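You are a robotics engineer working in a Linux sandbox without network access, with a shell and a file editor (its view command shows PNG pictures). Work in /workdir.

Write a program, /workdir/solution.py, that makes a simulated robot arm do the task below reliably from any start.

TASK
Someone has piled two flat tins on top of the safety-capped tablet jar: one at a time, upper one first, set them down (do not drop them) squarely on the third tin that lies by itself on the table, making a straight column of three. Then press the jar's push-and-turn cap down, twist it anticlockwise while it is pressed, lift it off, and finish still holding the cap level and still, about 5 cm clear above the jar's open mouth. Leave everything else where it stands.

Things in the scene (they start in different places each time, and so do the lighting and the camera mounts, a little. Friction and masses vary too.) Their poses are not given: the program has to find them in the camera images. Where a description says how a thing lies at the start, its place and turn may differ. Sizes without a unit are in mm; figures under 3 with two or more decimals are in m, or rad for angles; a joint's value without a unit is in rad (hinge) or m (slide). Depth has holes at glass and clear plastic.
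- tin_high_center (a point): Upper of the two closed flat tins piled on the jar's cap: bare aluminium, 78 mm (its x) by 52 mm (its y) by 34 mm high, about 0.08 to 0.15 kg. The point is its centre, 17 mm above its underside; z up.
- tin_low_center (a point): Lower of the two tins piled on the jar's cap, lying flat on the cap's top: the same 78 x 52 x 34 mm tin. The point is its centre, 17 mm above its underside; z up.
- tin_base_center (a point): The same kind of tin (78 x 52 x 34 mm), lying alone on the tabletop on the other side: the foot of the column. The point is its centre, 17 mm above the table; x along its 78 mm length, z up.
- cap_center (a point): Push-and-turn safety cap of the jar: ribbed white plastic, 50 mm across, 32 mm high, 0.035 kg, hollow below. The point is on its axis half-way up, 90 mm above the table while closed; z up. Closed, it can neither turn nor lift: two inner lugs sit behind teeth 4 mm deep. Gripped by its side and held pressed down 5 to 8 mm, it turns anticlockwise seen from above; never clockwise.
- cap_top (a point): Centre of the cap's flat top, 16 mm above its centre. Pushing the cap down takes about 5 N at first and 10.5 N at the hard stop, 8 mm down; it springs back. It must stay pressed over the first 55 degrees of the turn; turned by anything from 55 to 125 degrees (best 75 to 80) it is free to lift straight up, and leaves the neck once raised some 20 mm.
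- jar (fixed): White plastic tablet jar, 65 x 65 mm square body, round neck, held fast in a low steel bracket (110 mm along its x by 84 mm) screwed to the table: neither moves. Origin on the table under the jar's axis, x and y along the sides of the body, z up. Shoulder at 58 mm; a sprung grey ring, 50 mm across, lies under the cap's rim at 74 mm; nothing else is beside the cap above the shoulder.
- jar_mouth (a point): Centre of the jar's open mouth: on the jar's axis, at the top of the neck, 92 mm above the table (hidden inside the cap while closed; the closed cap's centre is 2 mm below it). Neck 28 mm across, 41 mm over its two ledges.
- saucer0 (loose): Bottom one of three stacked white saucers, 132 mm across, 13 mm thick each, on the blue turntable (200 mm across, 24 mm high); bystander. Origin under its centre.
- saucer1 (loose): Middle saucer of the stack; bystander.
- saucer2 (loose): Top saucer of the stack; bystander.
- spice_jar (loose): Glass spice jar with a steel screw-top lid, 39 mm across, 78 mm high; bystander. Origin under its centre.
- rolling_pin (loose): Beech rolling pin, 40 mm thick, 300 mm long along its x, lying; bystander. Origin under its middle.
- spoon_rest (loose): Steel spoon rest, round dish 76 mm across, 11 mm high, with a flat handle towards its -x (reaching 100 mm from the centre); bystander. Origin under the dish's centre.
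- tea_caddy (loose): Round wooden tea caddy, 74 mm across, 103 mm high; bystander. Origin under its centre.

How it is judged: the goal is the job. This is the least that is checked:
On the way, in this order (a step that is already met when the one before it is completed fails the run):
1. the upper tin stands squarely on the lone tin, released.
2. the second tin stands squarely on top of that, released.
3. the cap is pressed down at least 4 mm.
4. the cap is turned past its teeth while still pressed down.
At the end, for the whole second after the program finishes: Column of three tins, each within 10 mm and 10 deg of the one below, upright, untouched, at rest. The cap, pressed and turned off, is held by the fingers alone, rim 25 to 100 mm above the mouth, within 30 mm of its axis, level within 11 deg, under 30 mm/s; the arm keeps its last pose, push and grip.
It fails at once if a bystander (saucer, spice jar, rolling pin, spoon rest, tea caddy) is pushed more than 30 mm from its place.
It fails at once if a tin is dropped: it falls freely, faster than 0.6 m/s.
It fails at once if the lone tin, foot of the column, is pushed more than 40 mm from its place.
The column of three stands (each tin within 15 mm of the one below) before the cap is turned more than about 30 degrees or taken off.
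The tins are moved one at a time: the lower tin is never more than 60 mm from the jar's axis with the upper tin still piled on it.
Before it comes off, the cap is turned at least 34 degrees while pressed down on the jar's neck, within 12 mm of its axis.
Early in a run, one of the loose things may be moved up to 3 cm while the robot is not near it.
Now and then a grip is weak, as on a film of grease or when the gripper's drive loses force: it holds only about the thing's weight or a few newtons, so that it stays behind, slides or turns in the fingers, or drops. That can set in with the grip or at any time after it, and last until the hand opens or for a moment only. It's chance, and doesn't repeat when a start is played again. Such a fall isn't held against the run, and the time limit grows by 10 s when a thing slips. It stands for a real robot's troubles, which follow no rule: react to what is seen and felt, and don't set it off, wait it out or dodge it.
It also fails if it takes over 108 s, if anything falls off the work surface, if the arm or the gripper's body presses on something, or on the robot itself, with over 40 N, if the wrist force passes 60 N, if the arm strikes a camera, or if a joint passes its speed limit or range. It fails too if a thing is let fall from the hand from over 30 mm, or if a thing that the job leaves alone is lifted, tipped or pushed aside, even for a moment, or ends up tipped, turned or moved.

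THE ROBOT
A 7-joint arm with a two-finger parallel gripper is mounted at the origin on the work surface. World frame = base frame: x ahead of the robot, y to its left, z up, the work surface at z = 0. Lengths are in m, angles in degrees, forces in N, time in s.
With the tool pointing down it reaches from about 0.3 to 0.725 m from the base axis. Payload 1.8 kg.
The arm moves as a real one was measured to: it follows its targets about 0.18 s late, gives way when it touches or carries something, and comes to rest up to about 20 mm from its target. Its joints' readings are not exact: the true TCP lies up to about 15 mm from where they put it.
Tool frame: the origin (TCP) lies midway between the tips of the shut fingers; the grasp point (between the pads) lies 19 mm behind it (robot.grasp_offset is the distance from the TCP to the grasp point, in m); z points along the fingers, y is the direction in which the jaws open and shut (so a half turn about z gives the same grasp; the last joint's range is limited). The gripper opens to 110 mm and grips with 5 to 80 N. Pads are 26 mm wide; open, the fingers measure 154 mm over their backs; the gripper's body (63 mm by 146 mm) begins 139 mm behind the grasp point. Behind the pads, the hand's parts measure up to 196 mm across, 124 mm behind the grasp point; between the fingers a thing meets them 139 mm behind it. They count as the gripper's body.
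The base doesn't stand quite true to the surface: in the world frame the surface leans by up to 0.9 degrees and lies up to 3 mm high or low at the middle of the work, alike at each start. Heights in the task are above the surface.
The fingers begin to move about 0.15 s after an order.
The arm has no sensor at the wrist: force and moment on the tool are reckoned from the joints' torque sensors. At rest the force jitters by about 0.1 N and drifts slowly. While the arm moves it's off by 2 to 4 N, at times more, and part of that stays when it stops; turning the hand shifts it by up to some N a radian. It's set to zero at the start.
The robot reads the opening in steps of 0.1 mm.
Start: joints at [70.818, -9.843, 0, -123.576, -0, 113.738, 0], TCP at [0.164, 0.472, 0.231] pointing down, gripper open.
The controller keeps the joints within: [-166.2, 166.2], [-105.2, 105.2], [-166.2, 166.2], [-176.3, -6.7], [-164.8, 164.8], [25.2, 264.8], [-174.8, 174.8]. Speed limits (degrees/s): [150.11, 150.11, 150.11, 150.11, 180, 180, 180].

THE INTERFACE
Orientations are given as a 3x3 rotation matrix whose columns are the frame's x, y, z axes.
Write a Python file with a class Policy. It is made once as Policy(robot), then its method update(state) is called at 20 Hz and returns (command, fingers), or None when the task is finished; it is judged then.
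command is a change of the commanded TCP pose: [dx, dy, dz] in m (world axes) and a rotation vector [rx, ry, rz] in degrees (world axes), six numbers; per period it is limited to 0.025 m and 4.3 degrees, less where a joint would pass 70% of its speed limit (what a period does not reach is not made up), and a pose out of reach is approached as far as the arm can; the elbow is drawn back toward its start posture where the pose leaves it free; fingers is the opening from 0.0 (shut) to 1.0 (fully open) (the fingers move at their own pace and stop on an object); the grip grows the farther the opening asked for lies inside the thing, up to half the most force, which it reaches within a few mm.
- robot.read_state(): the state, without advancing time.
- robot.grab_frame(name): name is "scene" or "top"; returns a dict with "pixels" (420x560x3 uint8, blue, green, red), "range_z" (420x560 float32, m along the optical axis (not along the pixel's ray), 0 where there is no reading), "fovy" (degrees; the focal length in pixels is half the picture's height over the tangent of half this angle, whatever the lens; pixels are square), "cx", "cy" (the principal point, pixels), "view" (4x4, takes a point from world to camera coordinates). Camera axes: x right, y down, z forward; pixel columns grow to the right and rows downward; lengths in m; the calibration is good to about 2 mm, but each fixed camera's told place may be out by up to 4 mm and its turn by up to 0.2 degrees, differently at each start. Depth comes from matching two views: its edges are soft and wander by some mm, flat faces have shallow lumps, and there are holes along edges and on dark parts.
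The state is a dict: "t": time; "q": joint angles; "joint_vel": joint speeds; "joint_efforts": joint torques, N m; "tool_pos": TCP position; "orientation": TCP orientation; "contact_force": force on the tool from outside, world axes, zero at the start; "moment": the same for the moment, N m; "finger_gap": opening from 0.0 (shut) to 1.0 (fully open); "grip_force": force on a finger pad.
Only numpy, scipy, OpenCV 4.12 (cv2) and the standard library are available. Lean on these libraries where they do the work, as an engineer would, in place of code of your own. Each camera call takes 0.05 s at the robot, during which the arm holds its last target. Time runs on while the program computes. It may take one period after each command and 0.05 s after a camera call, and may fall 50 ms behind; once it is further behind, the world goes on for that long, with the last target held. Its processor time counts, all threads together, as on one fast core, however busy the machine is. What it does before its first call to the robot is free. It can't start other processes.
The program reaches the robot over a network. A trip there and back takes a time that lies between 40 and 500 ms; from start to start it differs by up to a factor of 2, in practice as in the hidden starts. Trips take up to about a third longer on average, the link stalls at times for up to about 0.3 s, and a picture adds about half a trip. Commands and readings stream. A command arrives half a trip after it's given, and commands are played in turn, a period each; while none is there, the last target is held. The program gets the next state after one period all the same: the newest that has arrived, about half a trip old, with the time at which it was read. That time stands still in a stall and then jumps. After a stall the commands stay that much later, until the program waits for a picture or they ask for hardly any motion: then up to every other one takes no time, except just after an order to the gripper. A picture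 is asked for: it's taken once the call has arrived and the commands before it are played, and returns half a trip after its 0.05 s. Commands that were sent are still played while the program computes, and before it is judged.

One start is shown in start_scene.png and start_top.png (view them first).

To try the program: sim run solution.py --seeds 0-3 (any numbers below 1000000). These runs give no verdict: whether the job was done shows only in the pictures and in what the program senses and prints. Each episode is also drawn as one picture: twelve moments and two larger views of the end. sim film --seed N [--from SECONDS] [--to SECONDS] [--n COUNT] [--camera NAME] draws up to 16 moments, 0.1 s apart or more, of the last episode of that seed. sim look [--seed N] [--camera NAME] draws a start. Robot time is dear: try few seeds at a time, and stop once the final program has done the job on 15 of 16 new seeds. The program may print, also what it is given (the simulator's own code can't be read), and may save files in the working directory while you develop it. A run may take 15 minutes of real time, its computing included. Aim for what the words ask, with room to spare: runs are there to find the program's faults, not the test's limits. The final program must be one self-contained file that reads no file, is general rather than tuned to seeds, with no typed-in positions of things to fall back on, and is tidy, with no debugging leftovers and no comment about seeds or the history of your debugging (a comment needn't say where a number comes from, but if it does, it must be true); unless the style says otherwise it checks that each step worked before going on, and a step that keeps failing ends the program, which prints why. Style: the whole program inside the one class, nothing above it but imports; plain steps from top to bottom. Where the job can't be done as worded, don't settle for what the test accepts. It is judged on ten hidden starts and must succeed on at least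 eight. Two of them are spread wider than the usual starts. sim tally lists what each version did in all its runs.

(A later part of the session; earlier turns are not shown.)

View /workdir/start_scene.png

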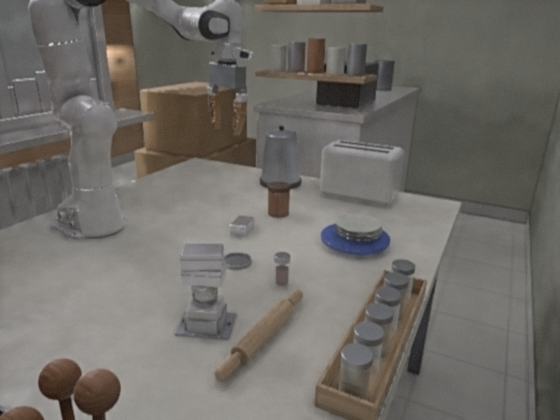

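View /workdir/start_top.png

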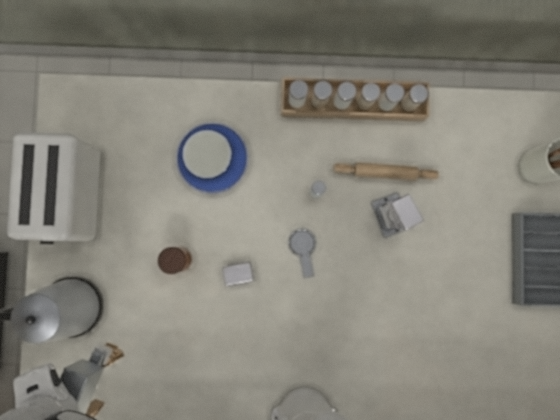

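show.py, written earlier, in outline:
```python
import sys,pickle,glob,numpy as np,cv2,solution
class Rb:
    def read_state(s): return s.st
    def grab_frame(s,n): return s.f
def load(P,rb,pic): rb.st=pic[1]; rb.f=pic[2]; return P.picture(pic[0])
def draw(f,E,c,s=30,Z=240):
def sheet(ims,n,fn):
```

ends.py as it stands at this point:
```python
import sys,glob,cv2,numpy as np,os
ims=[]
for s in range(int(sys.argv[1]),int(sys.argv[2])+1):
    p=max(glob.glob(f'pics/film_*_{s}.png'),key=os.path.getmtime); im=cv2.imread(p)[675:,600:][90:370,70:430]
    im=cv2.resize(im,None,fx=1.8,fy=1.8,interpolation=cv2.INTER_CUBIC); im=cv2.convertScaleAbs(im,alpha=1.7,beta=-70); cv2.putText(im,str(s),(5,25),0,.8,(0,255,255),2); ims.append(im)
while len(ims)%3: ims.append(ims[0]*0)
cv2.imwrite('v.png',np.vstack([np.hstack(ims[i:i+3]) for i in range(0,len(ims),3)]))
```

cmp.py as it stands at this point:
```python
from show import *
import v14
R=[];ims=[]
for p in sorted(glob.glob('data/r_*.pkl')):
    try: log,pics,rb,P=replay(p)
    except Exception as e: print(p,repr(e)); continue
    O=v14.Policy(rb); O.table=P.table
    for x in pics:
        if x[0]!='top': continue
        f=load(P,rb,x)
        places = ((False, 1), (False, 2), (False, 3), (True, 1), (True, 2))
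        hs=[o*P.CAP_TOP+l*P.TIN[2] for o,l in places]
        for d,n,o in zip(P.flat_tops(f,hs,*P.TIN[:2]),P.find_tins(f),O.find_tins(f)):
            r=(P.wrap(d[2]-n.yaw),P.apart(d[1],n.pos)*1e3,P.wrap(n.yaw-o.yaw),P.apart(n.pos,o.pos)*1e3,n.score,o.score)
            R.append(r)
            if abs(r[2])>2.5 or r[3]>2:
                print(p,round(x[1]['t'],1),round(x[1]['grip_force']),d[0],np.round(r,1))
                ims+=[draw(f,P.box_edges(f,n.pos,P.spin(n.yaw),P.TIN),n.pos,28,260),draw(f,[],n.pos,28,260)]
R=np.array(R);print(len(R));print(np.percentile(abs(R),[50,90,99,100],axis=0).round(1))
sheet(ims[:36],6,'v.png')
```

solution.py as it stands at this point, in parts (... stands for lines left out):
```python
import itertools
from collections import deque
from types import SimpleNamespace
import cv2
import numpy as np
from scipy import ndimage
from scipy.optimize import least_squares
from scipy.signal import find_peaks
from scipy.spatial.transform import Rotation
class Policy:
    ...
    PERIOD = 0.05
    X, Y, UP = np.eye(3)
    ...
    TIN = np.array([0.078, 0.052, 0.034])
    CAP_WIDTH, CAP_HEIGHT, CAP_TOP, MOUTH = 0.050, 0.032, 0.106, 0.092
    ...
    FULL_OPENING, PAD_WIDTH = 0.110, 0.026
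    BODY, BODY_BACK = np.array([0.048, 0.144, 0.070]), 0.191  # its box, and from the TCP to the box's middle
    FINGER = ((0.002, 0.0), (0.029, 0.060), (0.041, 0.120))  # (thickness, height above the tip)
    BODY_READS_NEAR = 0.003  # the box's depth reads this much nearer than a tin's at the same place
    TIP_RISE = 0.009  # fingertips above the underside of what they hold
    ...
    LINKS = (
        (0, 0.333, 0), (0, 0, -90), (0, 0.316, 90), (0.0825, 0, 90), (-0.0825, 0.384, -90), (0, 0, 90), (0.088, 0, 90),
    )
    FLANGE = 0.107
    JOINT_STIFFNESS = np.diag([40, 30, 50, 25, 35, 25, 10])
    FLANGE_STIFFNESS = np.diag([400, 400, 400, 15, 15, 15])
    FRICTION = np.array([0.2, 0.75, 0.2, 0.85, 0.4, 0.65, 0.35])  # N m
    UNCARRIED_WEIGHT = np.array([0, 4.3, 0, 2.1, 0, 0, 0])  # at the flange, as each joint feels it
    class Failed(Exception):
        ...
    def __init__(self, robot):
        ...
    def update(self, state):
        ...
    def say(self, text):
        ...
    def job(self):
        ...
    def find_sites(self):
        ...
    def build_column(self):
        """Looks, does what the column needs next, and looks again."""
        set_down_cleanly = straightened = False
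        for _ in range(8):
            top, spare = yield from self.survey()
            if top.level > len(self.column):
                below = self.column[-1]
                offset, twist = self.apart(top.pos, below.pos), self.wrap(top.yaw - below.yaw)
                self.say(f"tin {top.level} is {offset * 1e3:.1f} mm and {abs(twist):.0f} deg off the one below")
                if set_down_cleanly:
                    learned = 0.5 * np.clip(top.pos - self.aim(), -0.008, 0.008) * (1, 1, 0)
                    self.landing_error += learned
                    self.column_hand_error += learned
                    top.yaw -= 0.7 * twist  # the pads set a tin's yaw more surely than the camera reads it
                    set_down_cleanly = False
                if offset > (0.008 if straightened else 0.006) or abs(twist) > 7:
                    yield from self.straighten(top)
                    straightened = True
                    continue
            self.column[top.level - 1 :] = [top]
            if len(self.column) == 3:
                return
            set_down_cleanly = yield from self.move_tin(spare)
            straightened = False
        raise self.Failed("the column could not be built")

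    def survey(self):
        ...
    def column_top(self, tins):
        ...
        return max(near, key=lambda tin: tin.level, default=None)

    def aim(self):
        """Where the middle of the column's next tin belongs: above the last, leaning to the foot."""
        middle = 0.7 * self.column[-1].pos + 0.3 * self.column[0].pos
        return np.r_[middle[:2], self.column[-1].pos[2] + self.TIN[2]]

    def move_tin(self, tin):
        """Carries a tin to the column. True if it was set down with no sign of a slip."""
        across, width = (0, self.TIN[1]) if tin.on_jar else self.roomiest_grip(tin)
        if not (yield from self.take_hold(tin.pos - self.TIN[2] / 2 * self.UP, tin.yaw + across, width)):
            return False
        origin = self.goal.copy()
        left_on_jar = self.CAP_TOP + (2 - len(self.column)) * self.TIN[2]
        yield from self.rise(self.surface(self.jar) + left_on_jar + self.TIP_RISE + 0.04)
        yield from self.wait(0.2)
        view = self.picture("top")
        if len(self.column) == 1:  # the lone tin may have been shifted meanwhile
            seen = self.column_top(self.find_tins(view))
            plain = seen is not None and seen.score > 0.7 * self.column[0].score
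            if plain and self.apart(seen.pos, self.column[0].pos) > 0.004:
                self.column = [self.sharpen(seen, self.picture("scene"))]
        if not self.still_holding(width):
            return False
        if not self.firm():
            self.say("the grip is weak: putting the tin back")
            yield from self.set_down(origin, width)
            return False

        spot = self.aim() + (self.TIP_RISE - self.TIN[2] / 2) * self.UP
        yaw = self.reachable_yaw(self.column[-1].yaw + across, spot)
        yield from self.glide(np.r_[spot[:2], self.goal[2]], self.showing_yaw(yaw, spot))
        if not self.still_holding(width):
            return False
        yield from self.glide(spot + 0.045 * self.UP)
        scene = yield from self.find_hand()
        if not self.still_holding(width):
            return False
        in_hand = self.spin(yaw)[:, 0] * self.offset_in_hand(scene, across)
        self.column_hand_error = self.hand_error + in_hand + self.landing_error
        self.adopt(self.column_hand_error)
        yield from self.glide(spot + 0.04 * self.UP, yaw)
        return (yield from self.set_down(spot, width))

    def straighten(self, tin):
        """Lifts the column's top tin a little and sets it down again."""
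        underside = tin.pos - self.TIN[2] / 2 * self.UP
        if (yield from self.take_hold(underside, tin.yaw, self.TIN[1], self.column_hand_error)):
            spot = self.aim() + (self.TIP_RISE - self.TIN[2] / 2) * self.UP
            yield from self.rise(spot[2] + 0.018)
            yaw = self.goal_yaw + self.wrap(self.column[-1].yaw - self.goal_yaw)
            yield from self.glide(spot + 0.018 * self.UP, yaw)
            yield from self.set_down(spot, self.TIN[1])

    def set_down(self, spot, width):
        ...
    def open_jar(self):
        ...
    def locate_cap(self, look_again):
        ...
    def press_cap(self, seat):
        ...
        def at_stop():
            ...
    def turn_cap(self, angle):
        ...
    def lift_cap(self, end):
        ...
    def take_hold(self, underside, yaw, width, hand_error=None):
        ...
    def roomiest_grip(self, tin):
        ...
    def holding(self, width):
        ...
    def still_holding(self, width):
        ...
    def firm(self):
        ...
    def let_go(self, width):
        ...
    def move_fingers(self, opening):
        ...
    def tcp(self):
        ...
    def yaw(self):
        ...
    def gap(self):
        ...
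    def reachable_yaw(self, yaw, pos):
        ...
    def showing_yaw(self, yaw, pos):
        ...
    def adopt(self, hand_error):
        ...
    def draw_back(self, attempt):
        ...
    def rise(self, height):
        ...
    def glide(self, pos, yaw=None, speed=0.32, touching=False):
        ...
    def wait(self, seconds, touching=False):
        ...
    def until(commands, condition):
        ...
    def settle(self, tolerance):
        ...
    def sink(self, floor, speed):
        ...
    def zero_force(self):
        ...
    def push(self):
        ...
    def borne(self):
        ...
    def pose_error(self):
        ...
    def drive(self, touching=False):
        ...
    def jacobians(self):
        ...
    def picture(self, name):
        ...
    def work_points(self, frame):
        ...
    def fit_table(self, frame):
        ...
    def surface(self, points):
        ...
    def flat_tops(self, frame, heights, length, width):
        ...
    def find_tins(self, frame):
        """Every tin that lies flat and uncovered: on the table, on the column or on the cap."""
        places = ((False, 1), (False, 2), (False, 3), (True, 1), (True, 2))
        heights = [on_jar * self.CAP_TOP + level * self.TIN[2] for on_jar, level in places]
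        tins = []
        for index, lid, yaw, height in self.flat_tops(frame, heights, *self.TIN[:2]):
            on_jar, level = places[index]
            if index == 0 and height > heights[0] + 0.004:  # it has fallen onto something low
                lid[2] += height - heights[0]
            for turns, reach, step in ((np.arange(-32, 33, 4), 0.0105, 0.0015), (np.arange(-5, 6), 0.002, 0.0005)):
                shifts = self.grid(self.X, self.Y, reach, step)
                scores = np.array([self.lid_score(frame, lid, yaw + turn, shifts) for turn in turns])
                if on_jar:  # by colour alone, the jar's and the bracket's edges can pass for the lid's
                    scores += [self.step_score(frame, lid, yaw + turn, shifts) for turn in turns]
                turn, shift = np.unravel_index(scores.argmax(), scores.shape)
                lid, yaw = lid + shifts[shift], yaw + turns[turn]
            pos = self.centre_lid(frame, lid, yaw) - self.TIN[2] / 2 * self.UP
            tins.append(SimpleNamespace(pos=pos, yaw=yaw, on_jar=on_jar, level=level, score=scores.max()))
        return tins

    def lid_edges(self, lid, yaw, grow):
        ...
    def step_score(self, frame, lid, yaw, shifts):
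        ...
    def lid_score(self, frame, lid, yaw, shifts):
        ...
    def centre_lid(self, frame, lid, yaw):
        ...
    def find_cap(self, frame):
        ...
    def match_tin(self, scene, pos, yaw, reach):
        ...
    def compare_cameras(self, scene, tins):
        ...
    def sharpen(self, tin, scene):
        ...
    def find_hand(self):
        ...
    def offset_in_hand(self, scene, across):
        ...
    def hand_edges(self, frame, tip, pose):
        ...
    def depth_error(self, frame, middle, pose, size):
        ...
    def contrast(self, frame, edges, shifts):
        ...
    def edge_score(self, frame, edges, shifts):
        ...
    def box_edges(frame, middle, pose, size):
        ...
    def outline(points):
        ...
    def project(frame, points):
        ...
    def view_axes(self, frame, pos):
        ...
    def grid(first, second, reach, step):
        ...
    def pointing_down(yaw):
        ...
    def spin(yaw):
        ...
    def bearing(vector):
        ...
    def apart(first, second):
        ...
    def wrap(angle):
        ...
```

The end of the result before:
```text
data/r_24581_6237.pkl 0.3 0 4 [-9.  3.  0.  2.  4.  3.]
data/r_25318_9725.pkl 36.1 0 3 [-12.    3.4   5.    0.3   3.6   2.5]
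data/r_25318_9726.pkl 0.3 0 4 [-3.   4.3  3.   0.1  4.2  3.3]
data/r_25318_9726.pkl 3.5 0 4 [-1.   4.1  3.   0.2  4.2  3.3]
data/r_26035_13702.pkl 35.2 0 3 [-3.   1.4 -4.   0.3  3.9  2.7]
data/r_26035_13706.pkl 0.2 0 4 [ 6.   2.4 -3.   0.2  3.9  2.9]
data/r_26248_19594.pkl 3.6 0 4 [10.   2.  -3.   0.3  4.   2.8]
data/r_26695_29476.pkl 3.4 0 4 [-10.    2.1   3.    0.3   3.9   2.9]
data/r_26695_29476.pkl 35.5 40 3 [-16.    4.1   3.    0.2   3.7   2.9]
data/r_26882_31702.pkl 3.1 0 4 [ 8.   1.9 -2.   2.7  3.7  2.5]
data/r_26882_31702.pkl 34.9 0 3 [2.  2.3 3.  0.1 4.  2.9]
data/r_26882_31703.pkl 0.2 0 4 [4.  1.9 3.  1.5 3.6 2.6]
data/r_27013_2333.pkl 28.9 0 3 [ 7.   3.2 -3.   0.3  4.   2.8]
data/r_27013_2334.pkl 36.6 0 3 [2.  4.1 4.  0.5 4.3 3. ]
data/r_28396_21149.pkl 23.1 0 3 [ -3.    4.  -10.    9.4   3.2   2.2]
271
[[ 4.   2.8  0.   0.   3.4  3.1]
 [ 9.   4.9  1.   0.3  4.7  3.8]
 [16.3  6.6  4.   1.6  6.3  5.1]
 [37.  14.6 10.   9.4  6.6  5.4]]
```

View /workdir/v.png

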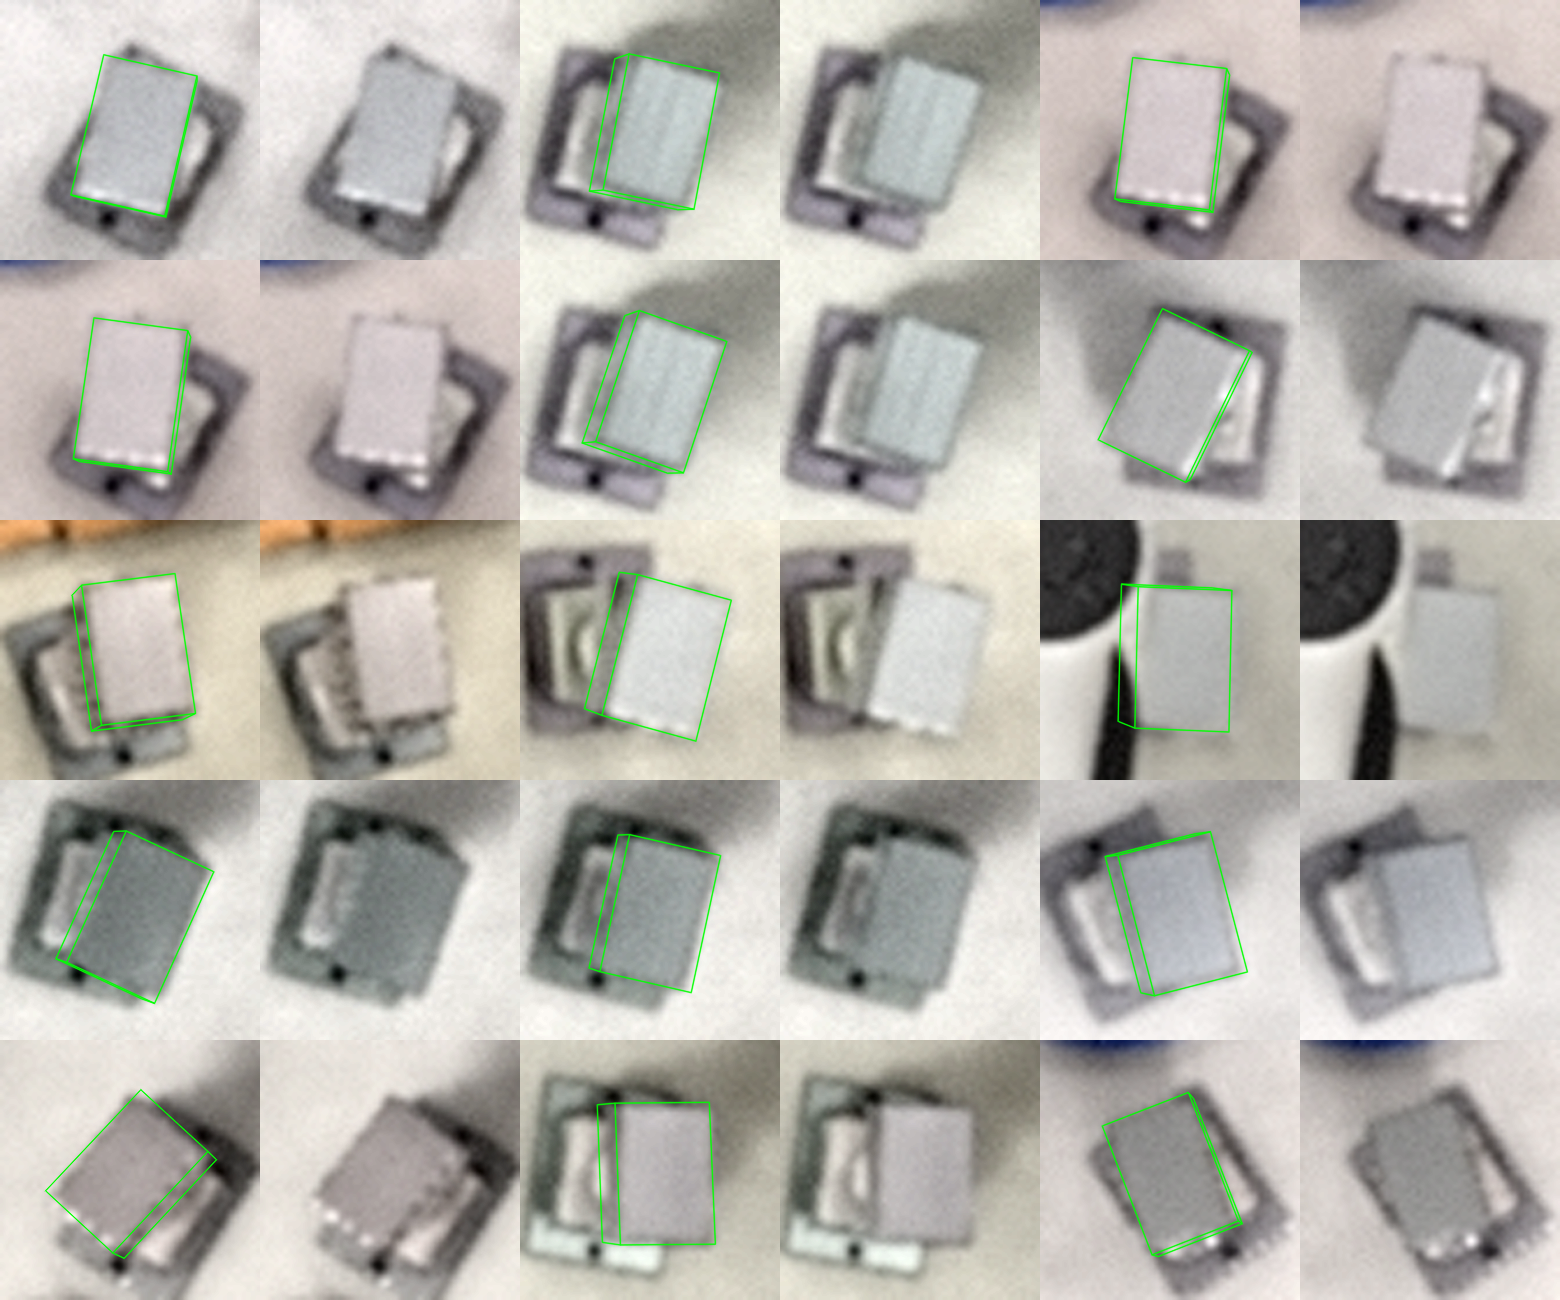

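```bash
cd /workdir && python3 - <<'E'
s=open('solution.py').read()
s=s.replace('''            for turns, reach, step in ((np.arange(-32, 33, 4), 0.0105, 0.0015), (np.arange(-5, 6), 0.002, 0.0005)):
''','''            coarse, fine = (np.arange(-32, 33, 4), 0.0105, 0.0015, 1.0), (np.arange(-5, 6), 0.002, 0.0005, 0.25)
            for turns, reach, step, depth_weight in (coarse, fine):
''')
s=s.replace("scores += [self.step_score(frame, lid, yaw + turn, shifts) for turn in turns]","scores += [depth_weight * self.step_score(frame, lid, yaw + turn, shifts) for turn in turns]")
open('solution.py','w').write(s)
E
awk 'length>120' solution.py; python3 cmp.py
cat > gp.py <<'E'
from show import *
for p in sorted(glob.glob('data/r_*.pkl'))[-24:]:
    try: log,pics,rb,P=replay(p)
    except Exception as e: continue
    t=np.array([l[0]['t'] for l in log]); g=np.array([l[0]['finger_gap']*110 for l in log]); F=np.array([l[0]['grip_force'] for l in log])
    yaw=np.array([P.bearing(l[0]['orientation'][:,0]) for l in log])
    e=np.diff(np.r_[0,F>25,0].astype(int)); out=[]
    tops=[(x[1]['t'],P.find_tins(load(P,rb,x))) for x in pics if x[0]=='top' and x[1]['grip_force']<1]
    for a,b in zip(np.where(e>0)[0],np.where(e<0)[0]):
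        if b-a<30 or b>=len(t): continue
        pre=[x for x in tops if x[0]<t[a]][-1][1]; post=[x for x in tops if x[0]>t[b]]
        if not post: continue
        q=min(pre,key=lambda k:P.apart(k.pos,log[a][0]['tool_pos'])); r=P.column_top(post[0][1])
        if r is None or P.apart(r.pos,log[b][0]['tool_pos'])>.03: continue
        out.append(f"[t{t[a]:.0f} gap {g[a+8]:.1f}/{g[b-25]:.1f} pick {P.wrap(q.yaw-yaw[a-6]):+.0f} put {P.wrap(r.yaw-yaw[b-3]):+.0f}]")
    print(p[5:],*out)
E
python3 gp.py
```

```text
data/r_25318_9726.pkl 3.5 0 4 [-1.   4.   3.   0.3  3.5  3.3]
data/r_27013_2333.pkl 28.9 0 3 [ 7.   3.2 -3.   0.3  3.1  2.8]
data/r_28396_21149.pkl 23.1 0 3 [ -3.    4.  -10.    9.4   2.4   2.2]
271
[[ 4.   2.8  0.   0.   3.2  3.1]
 [ 9.   4.9  1.   0.1  4.1  3.8]
 [16.3  6.5  2.3  0.7  5.4  5.1]
 [37.  14.6 10.   9.4  5.7  5.4]]
r_24581_6234.pkl [t14 gap 49.8/49.7 pick -0 put -2] [t40 gap 49.8/49.8 pick +2 put -2]
r_24581_6235.pkl [t13 gap 50.1/50.1 pick -2 put +0] [t37 gap 50.2/50.2 pick -4 put -2]
r_24581_6237.pkl [t15 gap 50.0/50.0 pick +1 put +1] [t37 gap 49.8/49.8 pick -0 put -1]
r_25318_9725.pkl [t8 gap 50.2/50.2 pick +0 put +3] [t27 gap 49.8/49.8 pick +0 put +2] [t43 gap 49.7/49.7 pick +1 put +1] [t56 gap 49.8/49.8 pick +1 put +0] [t69 gap 49.5/49.5 pick +0 put +1] [t84 gap 48.4/48.4 pick -1 put -1] [t95 gap 49.6/49.6 pick -0 put +1]
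r_25318_9726.pkl [t9 gap 50.3/50.3 pick +3 put +2] [t28 gap 49.2/49.2 pick +0 put -1]
r_25319_9724.pkl [t9 gap 49.5/49.5 pick +2 put +0] [t26 gap 49.5/49.5 pick -0 put -3]
r_26035_13702.pkl [t9 gap 50.1/50.1 pick +0 put +4] [t27 gap 50.0/50.0 pick +0 put +1] [t41 gap 50.1/50.1 pick -0 put +0]
r_26035_13705.pkl [t9 gap 50.0/50.0 pick +1 put +0] [t28 gap 49.8/49.8 pick +0 put -2] [t44 gap 50.0/50.0 pick +0 put -0]
r_26035_13706.pkl [t9 gap 49.8/49.8 pick -0 put +1] [t27 gap 49.3/49.3 pick +0 put -2] [t40 gap 49.6/49.6 pick +0 put +0]
r_26035_13707.pkl [t8 gap 50.0/50.0 pick -1 put -1] [t27 gap 49.5/49.5 pick +0 put +0]
r_26248_19593.pkl [t9 gap 50.1/50.1 pick +0 put +1] [t26 gap 49.7/49.7 pick -1 put -2]
r_26248_19594.pkl [t10 gap 50.0/50.0 pick -1 put -2] [t29 gap 50.0/50.0 pick -1 put -3]
r_26248_19595.pkl [t23 gap 49.8/49.8 pick -1 put -3] [t43 gap 49.3/49.3 pick -0 put +0]
r_26248_19596.pkl [t9 gap 50.1/50.1 pick +1 put -3] [t29 gap 50.1/50.1 pick -0 put +0]
r_26425_26204.pkl [t25 gap 49.8/49.7 pick -0 put -0] [t44 gap 49.3/49.3 pick -0 put -1]
r_26518_27851.pkl [t11 gap 49.8/49.8 pick -0 put -4] [t45 gap 49.5/49.5 pick -0 put +3]
r_26695_29476.pkl [t33 gap 49.5/49.5 pick +0 put +2] [t52 gap 49.5/49.5 pick +1 put +1]
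r_26882_31702.pkl [t8 gap 50.0/50.0 pick -3 put -6] [t27 gap 50.2/50.2 pick -1 put -1] [t41 gap 49.8/49.8 pick +1 put -3]
r_26882_31703.pkl [t9 gap 50.0/50.0 pick +0 put +2] [t27 gap 49.8/49.8 pick -0 put +3]
r_27013_2333.pkl [t35 gap 49.5/49.5 pick -1 put -3] [t54 gap 49.6/49.6 pick +0 put -3]
r_27013_2334.pkl [t26 gap 48.9/48.9 pick -0 put -5] [t43 gap 49.6/49.6 pick +1 put -1]
r_27787_30573.pkl [t9 gap 50.0/50.0 pick +0 put -1] [t33 gap 50.0/50.0 pick +0 put -1]
r_28396_21149.pkl [t10 gap 50.0/50.0 pick -1 put -1] [t31 gap 53.1/53.1 pick -10 put -11] [t49 gap 50.7/50.7 pick -7 put -7] [t62 gap 50.2/50.2 pick +0 put -1]
```

```bash
cd /workdir && python3 - <<'E'
s=open('solution.py').read()
old=s[s.index("                if set_down_cleanly:\n"):s.index("                if offset > (0.008 if straightened")]
s=s.replace(old,'''                if set_down_cleanly and offset < 0.010:  # a greater miss comes from the grip, and will not recur
                    learned = 0.5 * (top.pos - self.aim()) * (1, 1, 0)
                    self.landing_error += learned
                    self.column_hand_error += learned
                set_down_cleanly = False
''')
s=s.replace('''    def move_tin(self, tin):''','''    def aim_yaw(self):
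        return self.column[-1].yaw + 0.3 * self.wrap(self.column[0].yaw - self.column[-1].yaw)

    def move_tin(self, tin):''')
s=s.replace("self.reachable_yaw(self.column[-1].yaw + across, spot)","self.reachable_yaw(self.aim_yaw() + across, spot)")
s=s.replace("self.wrap(self.column[-1].yaw - self.goal_yaw)","self.wrap(self.aim_yaw() - self.goal_yaw)")
s=s.replace("a greater miss comes from the grip, and will not recur","a greater miss is put down to that one grip")
open('solution.py','w').write(s)
E
awk 'length>120' solution.py; sed -n 111,168p solution.py; sim run solution.py --seeds 126
```

```text
    def build_column(self):
        """Looks, does what the column needs next, and looks again."""
        set_down_cleanly = straightened = False
        for _ in range(8):
            top, spare = yield from self.survey()
            if top.level > len(self.column):
                below = self.column[-1]
                offset, twist = self.apart(top.pos, below.pos), self.wrap(top.yaw - below.yaw)
                self.say(f"tin {top.level} is {offset * 1e3:.1f} mm and {abs(twist):.0f} deg off the one below")
                if set_down_cleanly and offset < 0.010:  # a greater miss is put down to that one grip
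                    learned = 0.5 * (top.pos - self.aim()) * (1, 1, 0)
                    self.landing_error += learned
                    self.column_hand_error += learned
                set_down_cleanly = False
                if offset > (0.008 if straightened else 0.006) or abs(twist) > 7:
                    yield from self.straighten(top)
                    straightened = True
                    continue
            self.column[top.level - 1 :] = [top]
            if len(self.column) == 3:
                return
            set_down_cleanly = yield from self.move_tin(spare)
            straightened = False
        raise self.Failed("the column could not be built")

    def survey(self):
        """Returns the column's top tin and the tin to be moved next (None once all are on the column)."""
        for attempt in range(3):
            yield from self.draw_back(attempt)
            self.view, scene = self.picture("top"), self.picture("scene")
            tins = [self.sharpen(tin, scene) for tin in self.find_tins(self.view)]
            top = self.column_top(tins)
            if top is None:
                reason = "no tin lies flat on top of the column"
                continue
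            piled = [tin for tin in tins if tin.on_jar and self.apart(tin.pos, self.jar) < 0.06]
            piled = [tin for tin in piled if tin.level == 3 - top.level]
            fallen = [tin for tin in tins if tin is not top and tin.level == 1 and not tin.on_jar]
            if piled or fallen or top.level == 3:
                return top, max(piled or fallen, key=lambda tin: tin.score, default=None)
            reason = "the next tin lies flat neither on the jar nor on the table"
        raise self.Failed(reason)

    def column_top(self, tins):
        near = [tin for tin in tins if not tin.on_jar and self.apart(tin.pos, self.column[0].pos) < 0.045]
        return max(near, key=lambda tin: tin.level, default=None)

    def aim(self):
        """Where the middle of the column's next tin belongs: above the last, leaning to the foot."""
        middle = 0.7 * self.column[-1].pos + 0.3 * self.column[0].pos
        return np.r_[middle[:2], self.column[-1].pos[2] + self.TIN[2]]

    def aim_yaw(self):
        return self.column[-1].yaw + 0.3 * self.wrap(self.column[0].yaw - self.column[-1].yaw)

    def move_tin(self, tin):
        """Carries a tin to the column. True if it was set down with no sign of a slip."""
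        across, width = (0, self.TIN[1]) if tin.on_jar else self.roomiest_grip(tin)
seed 126: ran (58.58 s, 1.77 s of it while the program computed)
  peaks (forces smoothed over 0.04 s; joint_speed as a share of its limit): {'wrist_N': 21.99, 'joint_speed': 0.43}
  printed:
     23.8 s  tin 2 is 2.1 mm and 1 deg off the one below
     43.0 s  tin 3 is 1.3 mm and 2 deg off the one below
     51.5 s  cap pressed: the hand sank 8.6 mm
     53.7 s  cap turned 79 deg
     56.9 s  done: the column stands and the cap is held above the jar
seed 126 drawn, picture: /workdir/pics/film_61_126.png
1 run
```

```bash
cd /workdir && sim run solution.py --seeds 130-133 | grep -v drawn
```

```bash
cd /workdir && python3 ends.py 116 127 && cp v.png ends_a.png
```

View /workdir/ends_a.png

```text
seed 130: ran (54.73 s, 1.79 s of it while the program computed)
  peaks (forces smoothed over 0.04 s; joint_speed as a share of its limit): {'wrist_N': 20.81, 'joint_speed': 0.43}
  printed:
     21.0 s  tin 2 is 1.0 mm and 0 deg off the one below
     38.8 s  tin 3 is 2.6 mm and 2 deg off the one below
     48.0 s  cap pressed: the hand sank 8.3 mm
     50.2 s  cap turned 79 deg
     53.2 s  done: the column stands and the cap is held above the jar
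seed 131: ran (54.99 s, 1.72 s of it while the program computed)
  peaks (forces smoothed over 0.04 s; joint_speed as a share of its limit): {'wrist_N': 19.81, 'joint_speed': 0.41}
  printed:
     22.0 s  tin 2 is 2.3 mm and 2 deg off the one below
     39.4 s  tin 3 is 2.1 mm and 2 deg off the one below
     48.1 s  cap pressed: the hand sank 8.4 mm
     50.3 s  cap turned 79 deg
     53.4 s  done: the column stands and the cap is held above the jar
seed 132: ran (67.77 s, 1.99 s of it while the program computed)
  peaks (forces smoothed over 0.04 s; joint_speed as a share of its limit): {'wrist_N': 21.64, 'joint_speed': 0.42}
  printed:
     20.3 s  tin 2 is 6.6 mm and 2 deg off the one below
     33.4 s  tin 2 is 2.6 mm and 1 deg off the one below
     50.8 s  tin 3 is 2.3 mm and 0 deg off the one below
     61.1 s  cap pressed: the hand sank 8.3 mm
     63.4 s  cap turned 79 deg
     66.3 s  done: the column stands and the cap is held above the jar
seed 133: ran (57.23 s, 1.79 s of it while the program computed)
  peaks (forces smoothed over 0.04 s; joint_speed as a share of its limit): {'wrist_N': 20.28, 'joint_speed': 0.5}
  printed:
     22.3 s  tin 2 is 2.1 mm and 1 deg off the one below
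     41.0 s  tin 3 is 3.8 mm and 4 deg off the one below
     50.4 s  cap pressed: the hand sank 8.4 mm
     52.6 s  cap turned 79 deg
     55.6 s  done: the column stands and the cap is held above the jar
4 run
```

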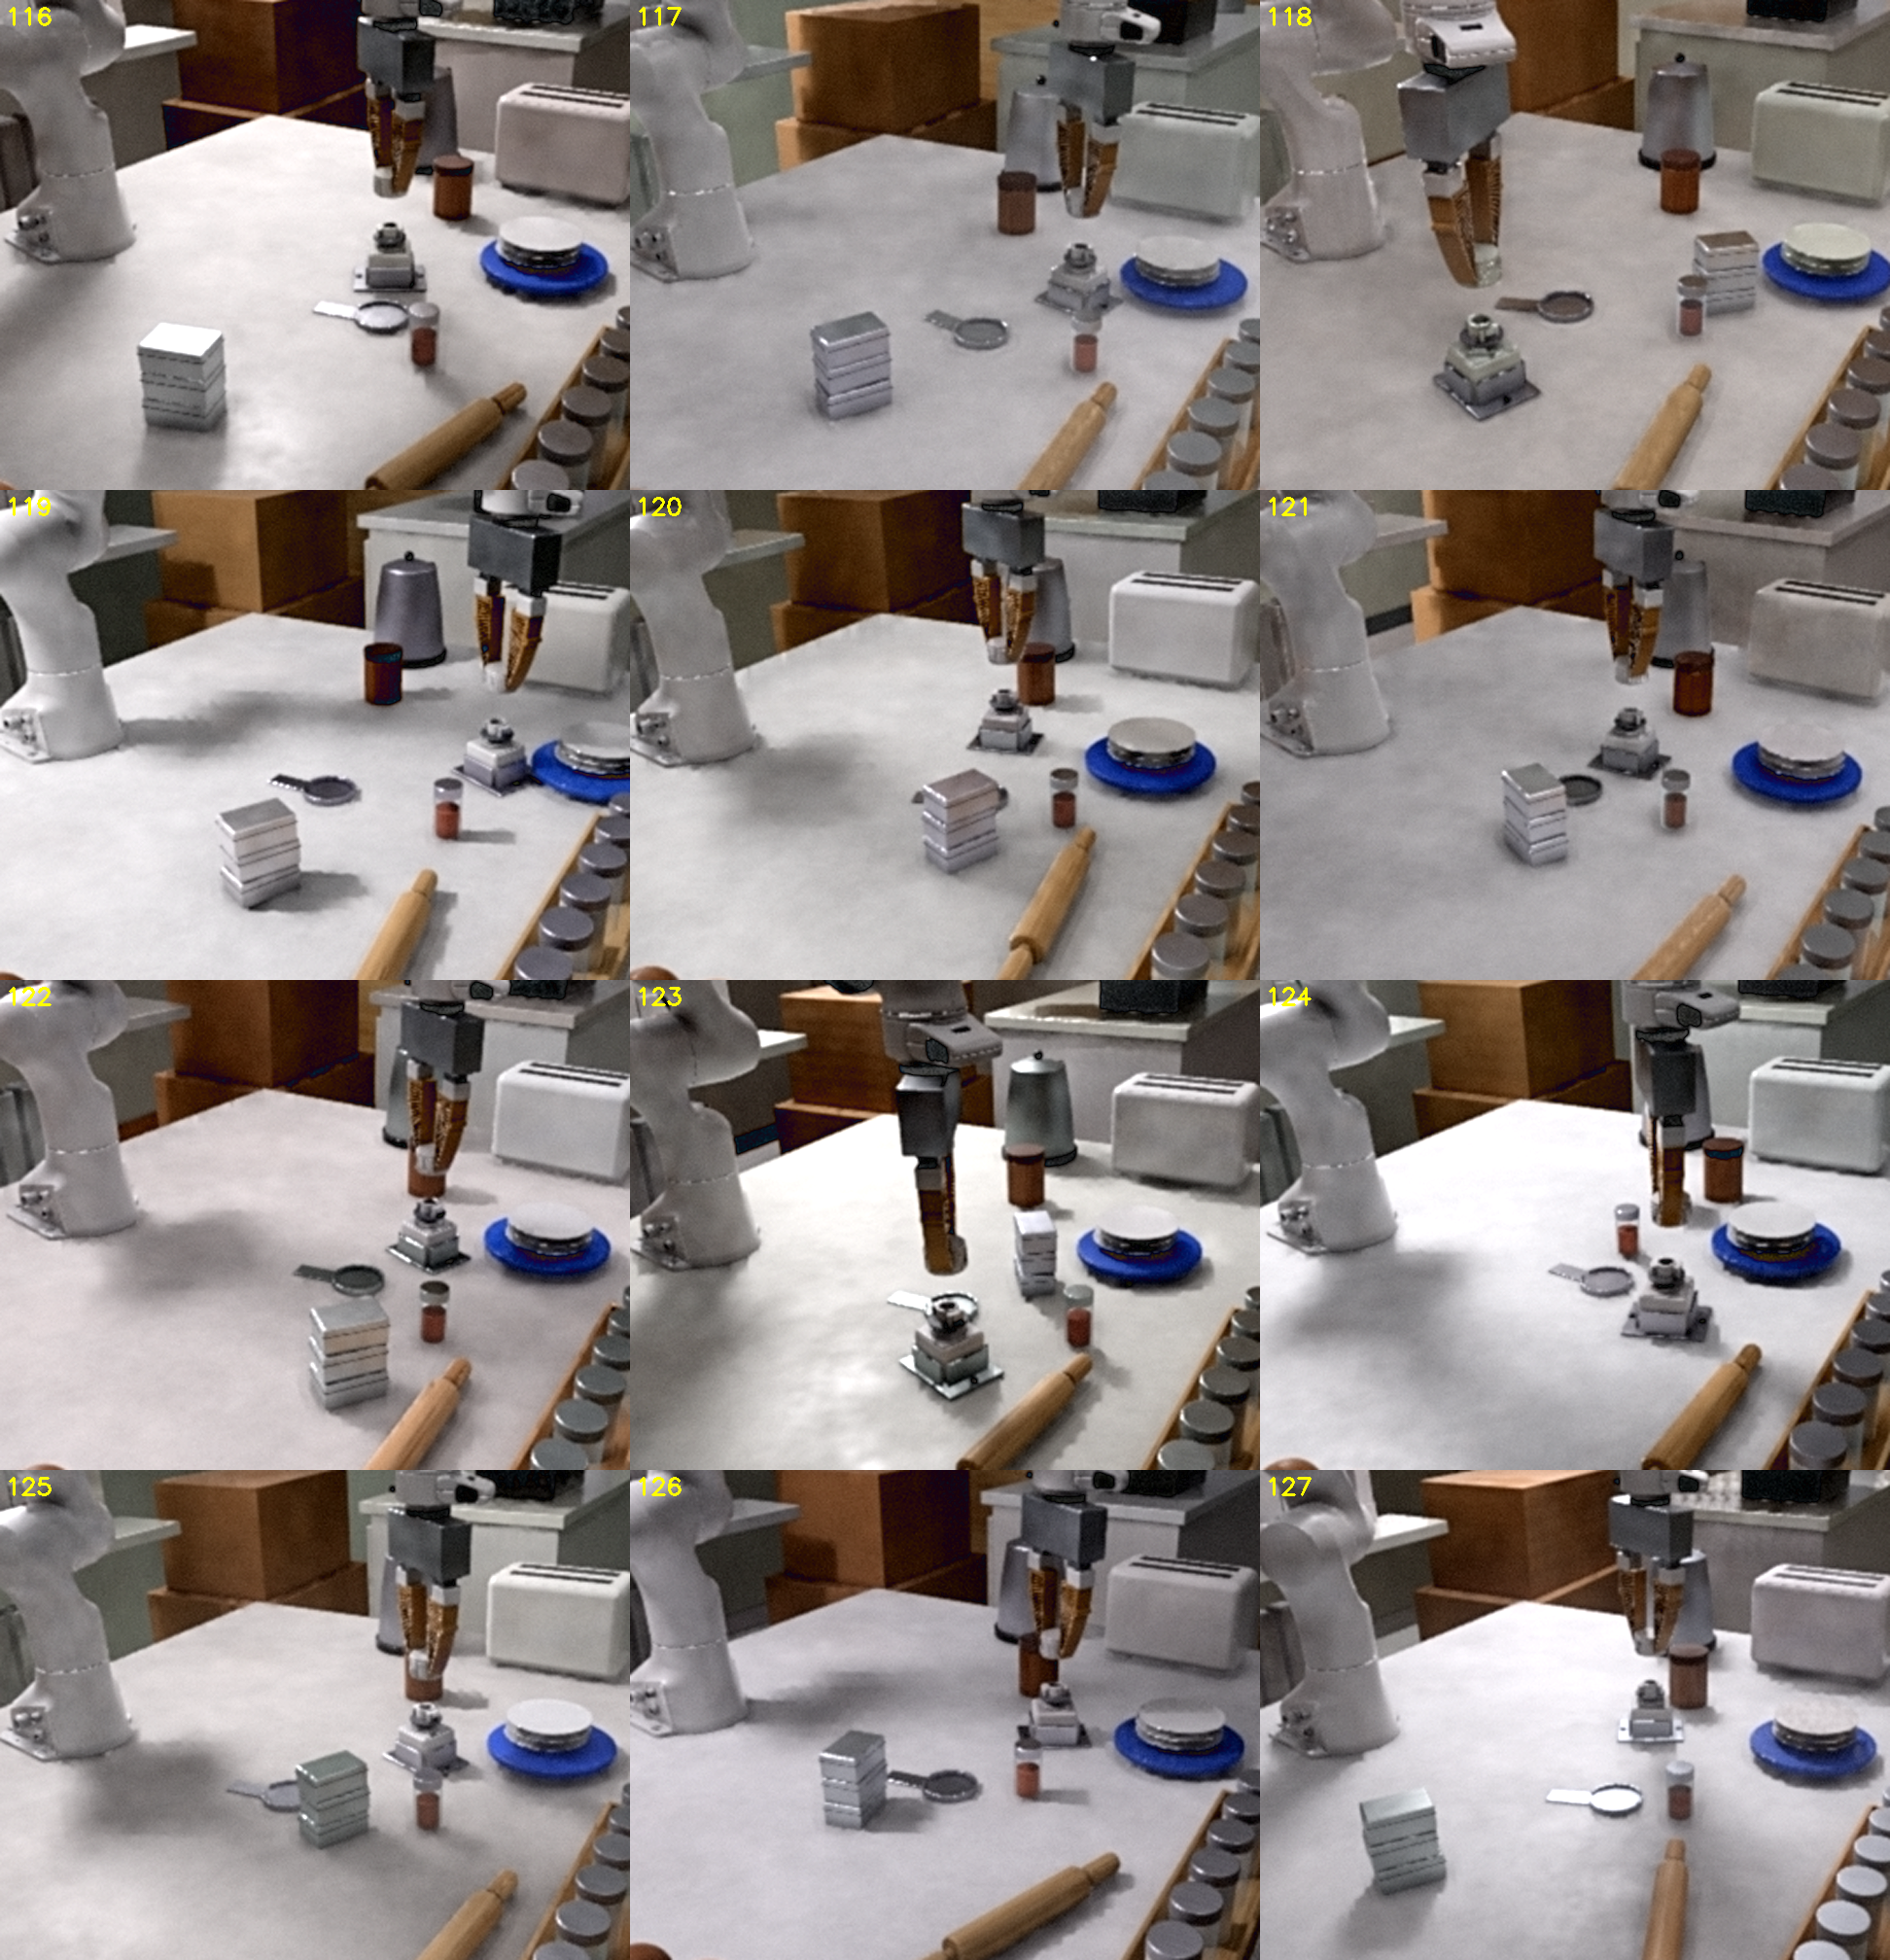

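```bash
cd /workdir && sim run solution.py --seeds 134-137 | grep -v drawn
```

View /workdir/pics/film_59_124.png

```text
seed 134: ran (56.85 s, 1.79 s of it while the program computed)
  peaks (forces smoothed over 0.04 s; joint_speed as a share of its limit): {'wrist_N': 22.39, 'joint_speed': 0.45}
  printed:
     21.5 s  tin 2 is 4.7 mm and 0 deg off the one below
     34.3 s  the tin has slid or turned in the fingers: bedding it down with a light grip
     40.4 s  tin 3 is 2.5 mm and 1 deg off the one below
     50.0 s  cap pressed: the hand sank 8.4 mm
     52.3 s  cap turned 79 deg
     55.3 s  done: the column stands and the cap is held above the jar
seed 135: ran (54.68 s, 1.79 s of it while the program computed)
  peaks (forces smoothed over 0.04 s; joint_speed as a share of its limit): {'wrist_N': 20.65, 'joint_speed': 0.45}
  printed:
     22.0 s  tin 2 is 3.8 mm and 1 deg off the one below
     39.3 s  tin 3 is 0.5 mm and 4 deg off the one below
     47.9 s  cap pressed: the hand sank 8.4 mm
     50.1 s  cap turned 79 deg
     53.1 s  done: the column stands and the cap is held above the jar
seed 136: ran (65.86 s, 1.98 s of it while the program computed)
  peaks (forces smoothed over 0.04 s; joint_speed as a share of its limit): {'wrist_N': 18.54, 'joint_speed': 0.45}
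  printed:
     22.0 s  tin 2 is 2.2 mm and 1 deg off the one below
     39.4 s  tin 3 is 2.2 mm and 1 deg off the one below
     47.3 s  the press failed: the hand sank 19.7 mm
     59.1 s  cap pressed: the hand sank 8.4 mm
     61.4 s  cap turned 79 deg
     64.3 s  done: the column stands and the cap is held above the jar
seed 137: ran (56.12 s, 1.75 s of it while the program computed)
  peaks (forces smoothed over 0.04 s; joint_speed as a share of its limit): {'wrist_N': 20.61, 'joint_speed': 0.52}
  printed:
     21.8 s  tin 2 is 2.9 mm and 4 deg off the one below
     40.3 s  tin 3 is 1.9 mm and 2 deg off the one below
     49.2 s  cap pressed: the hand sank 8.4 mm
     51.4 s  cap turned 79 deg
     54.5 s  done: the column stands and the cap is held above the jar
4 run
```

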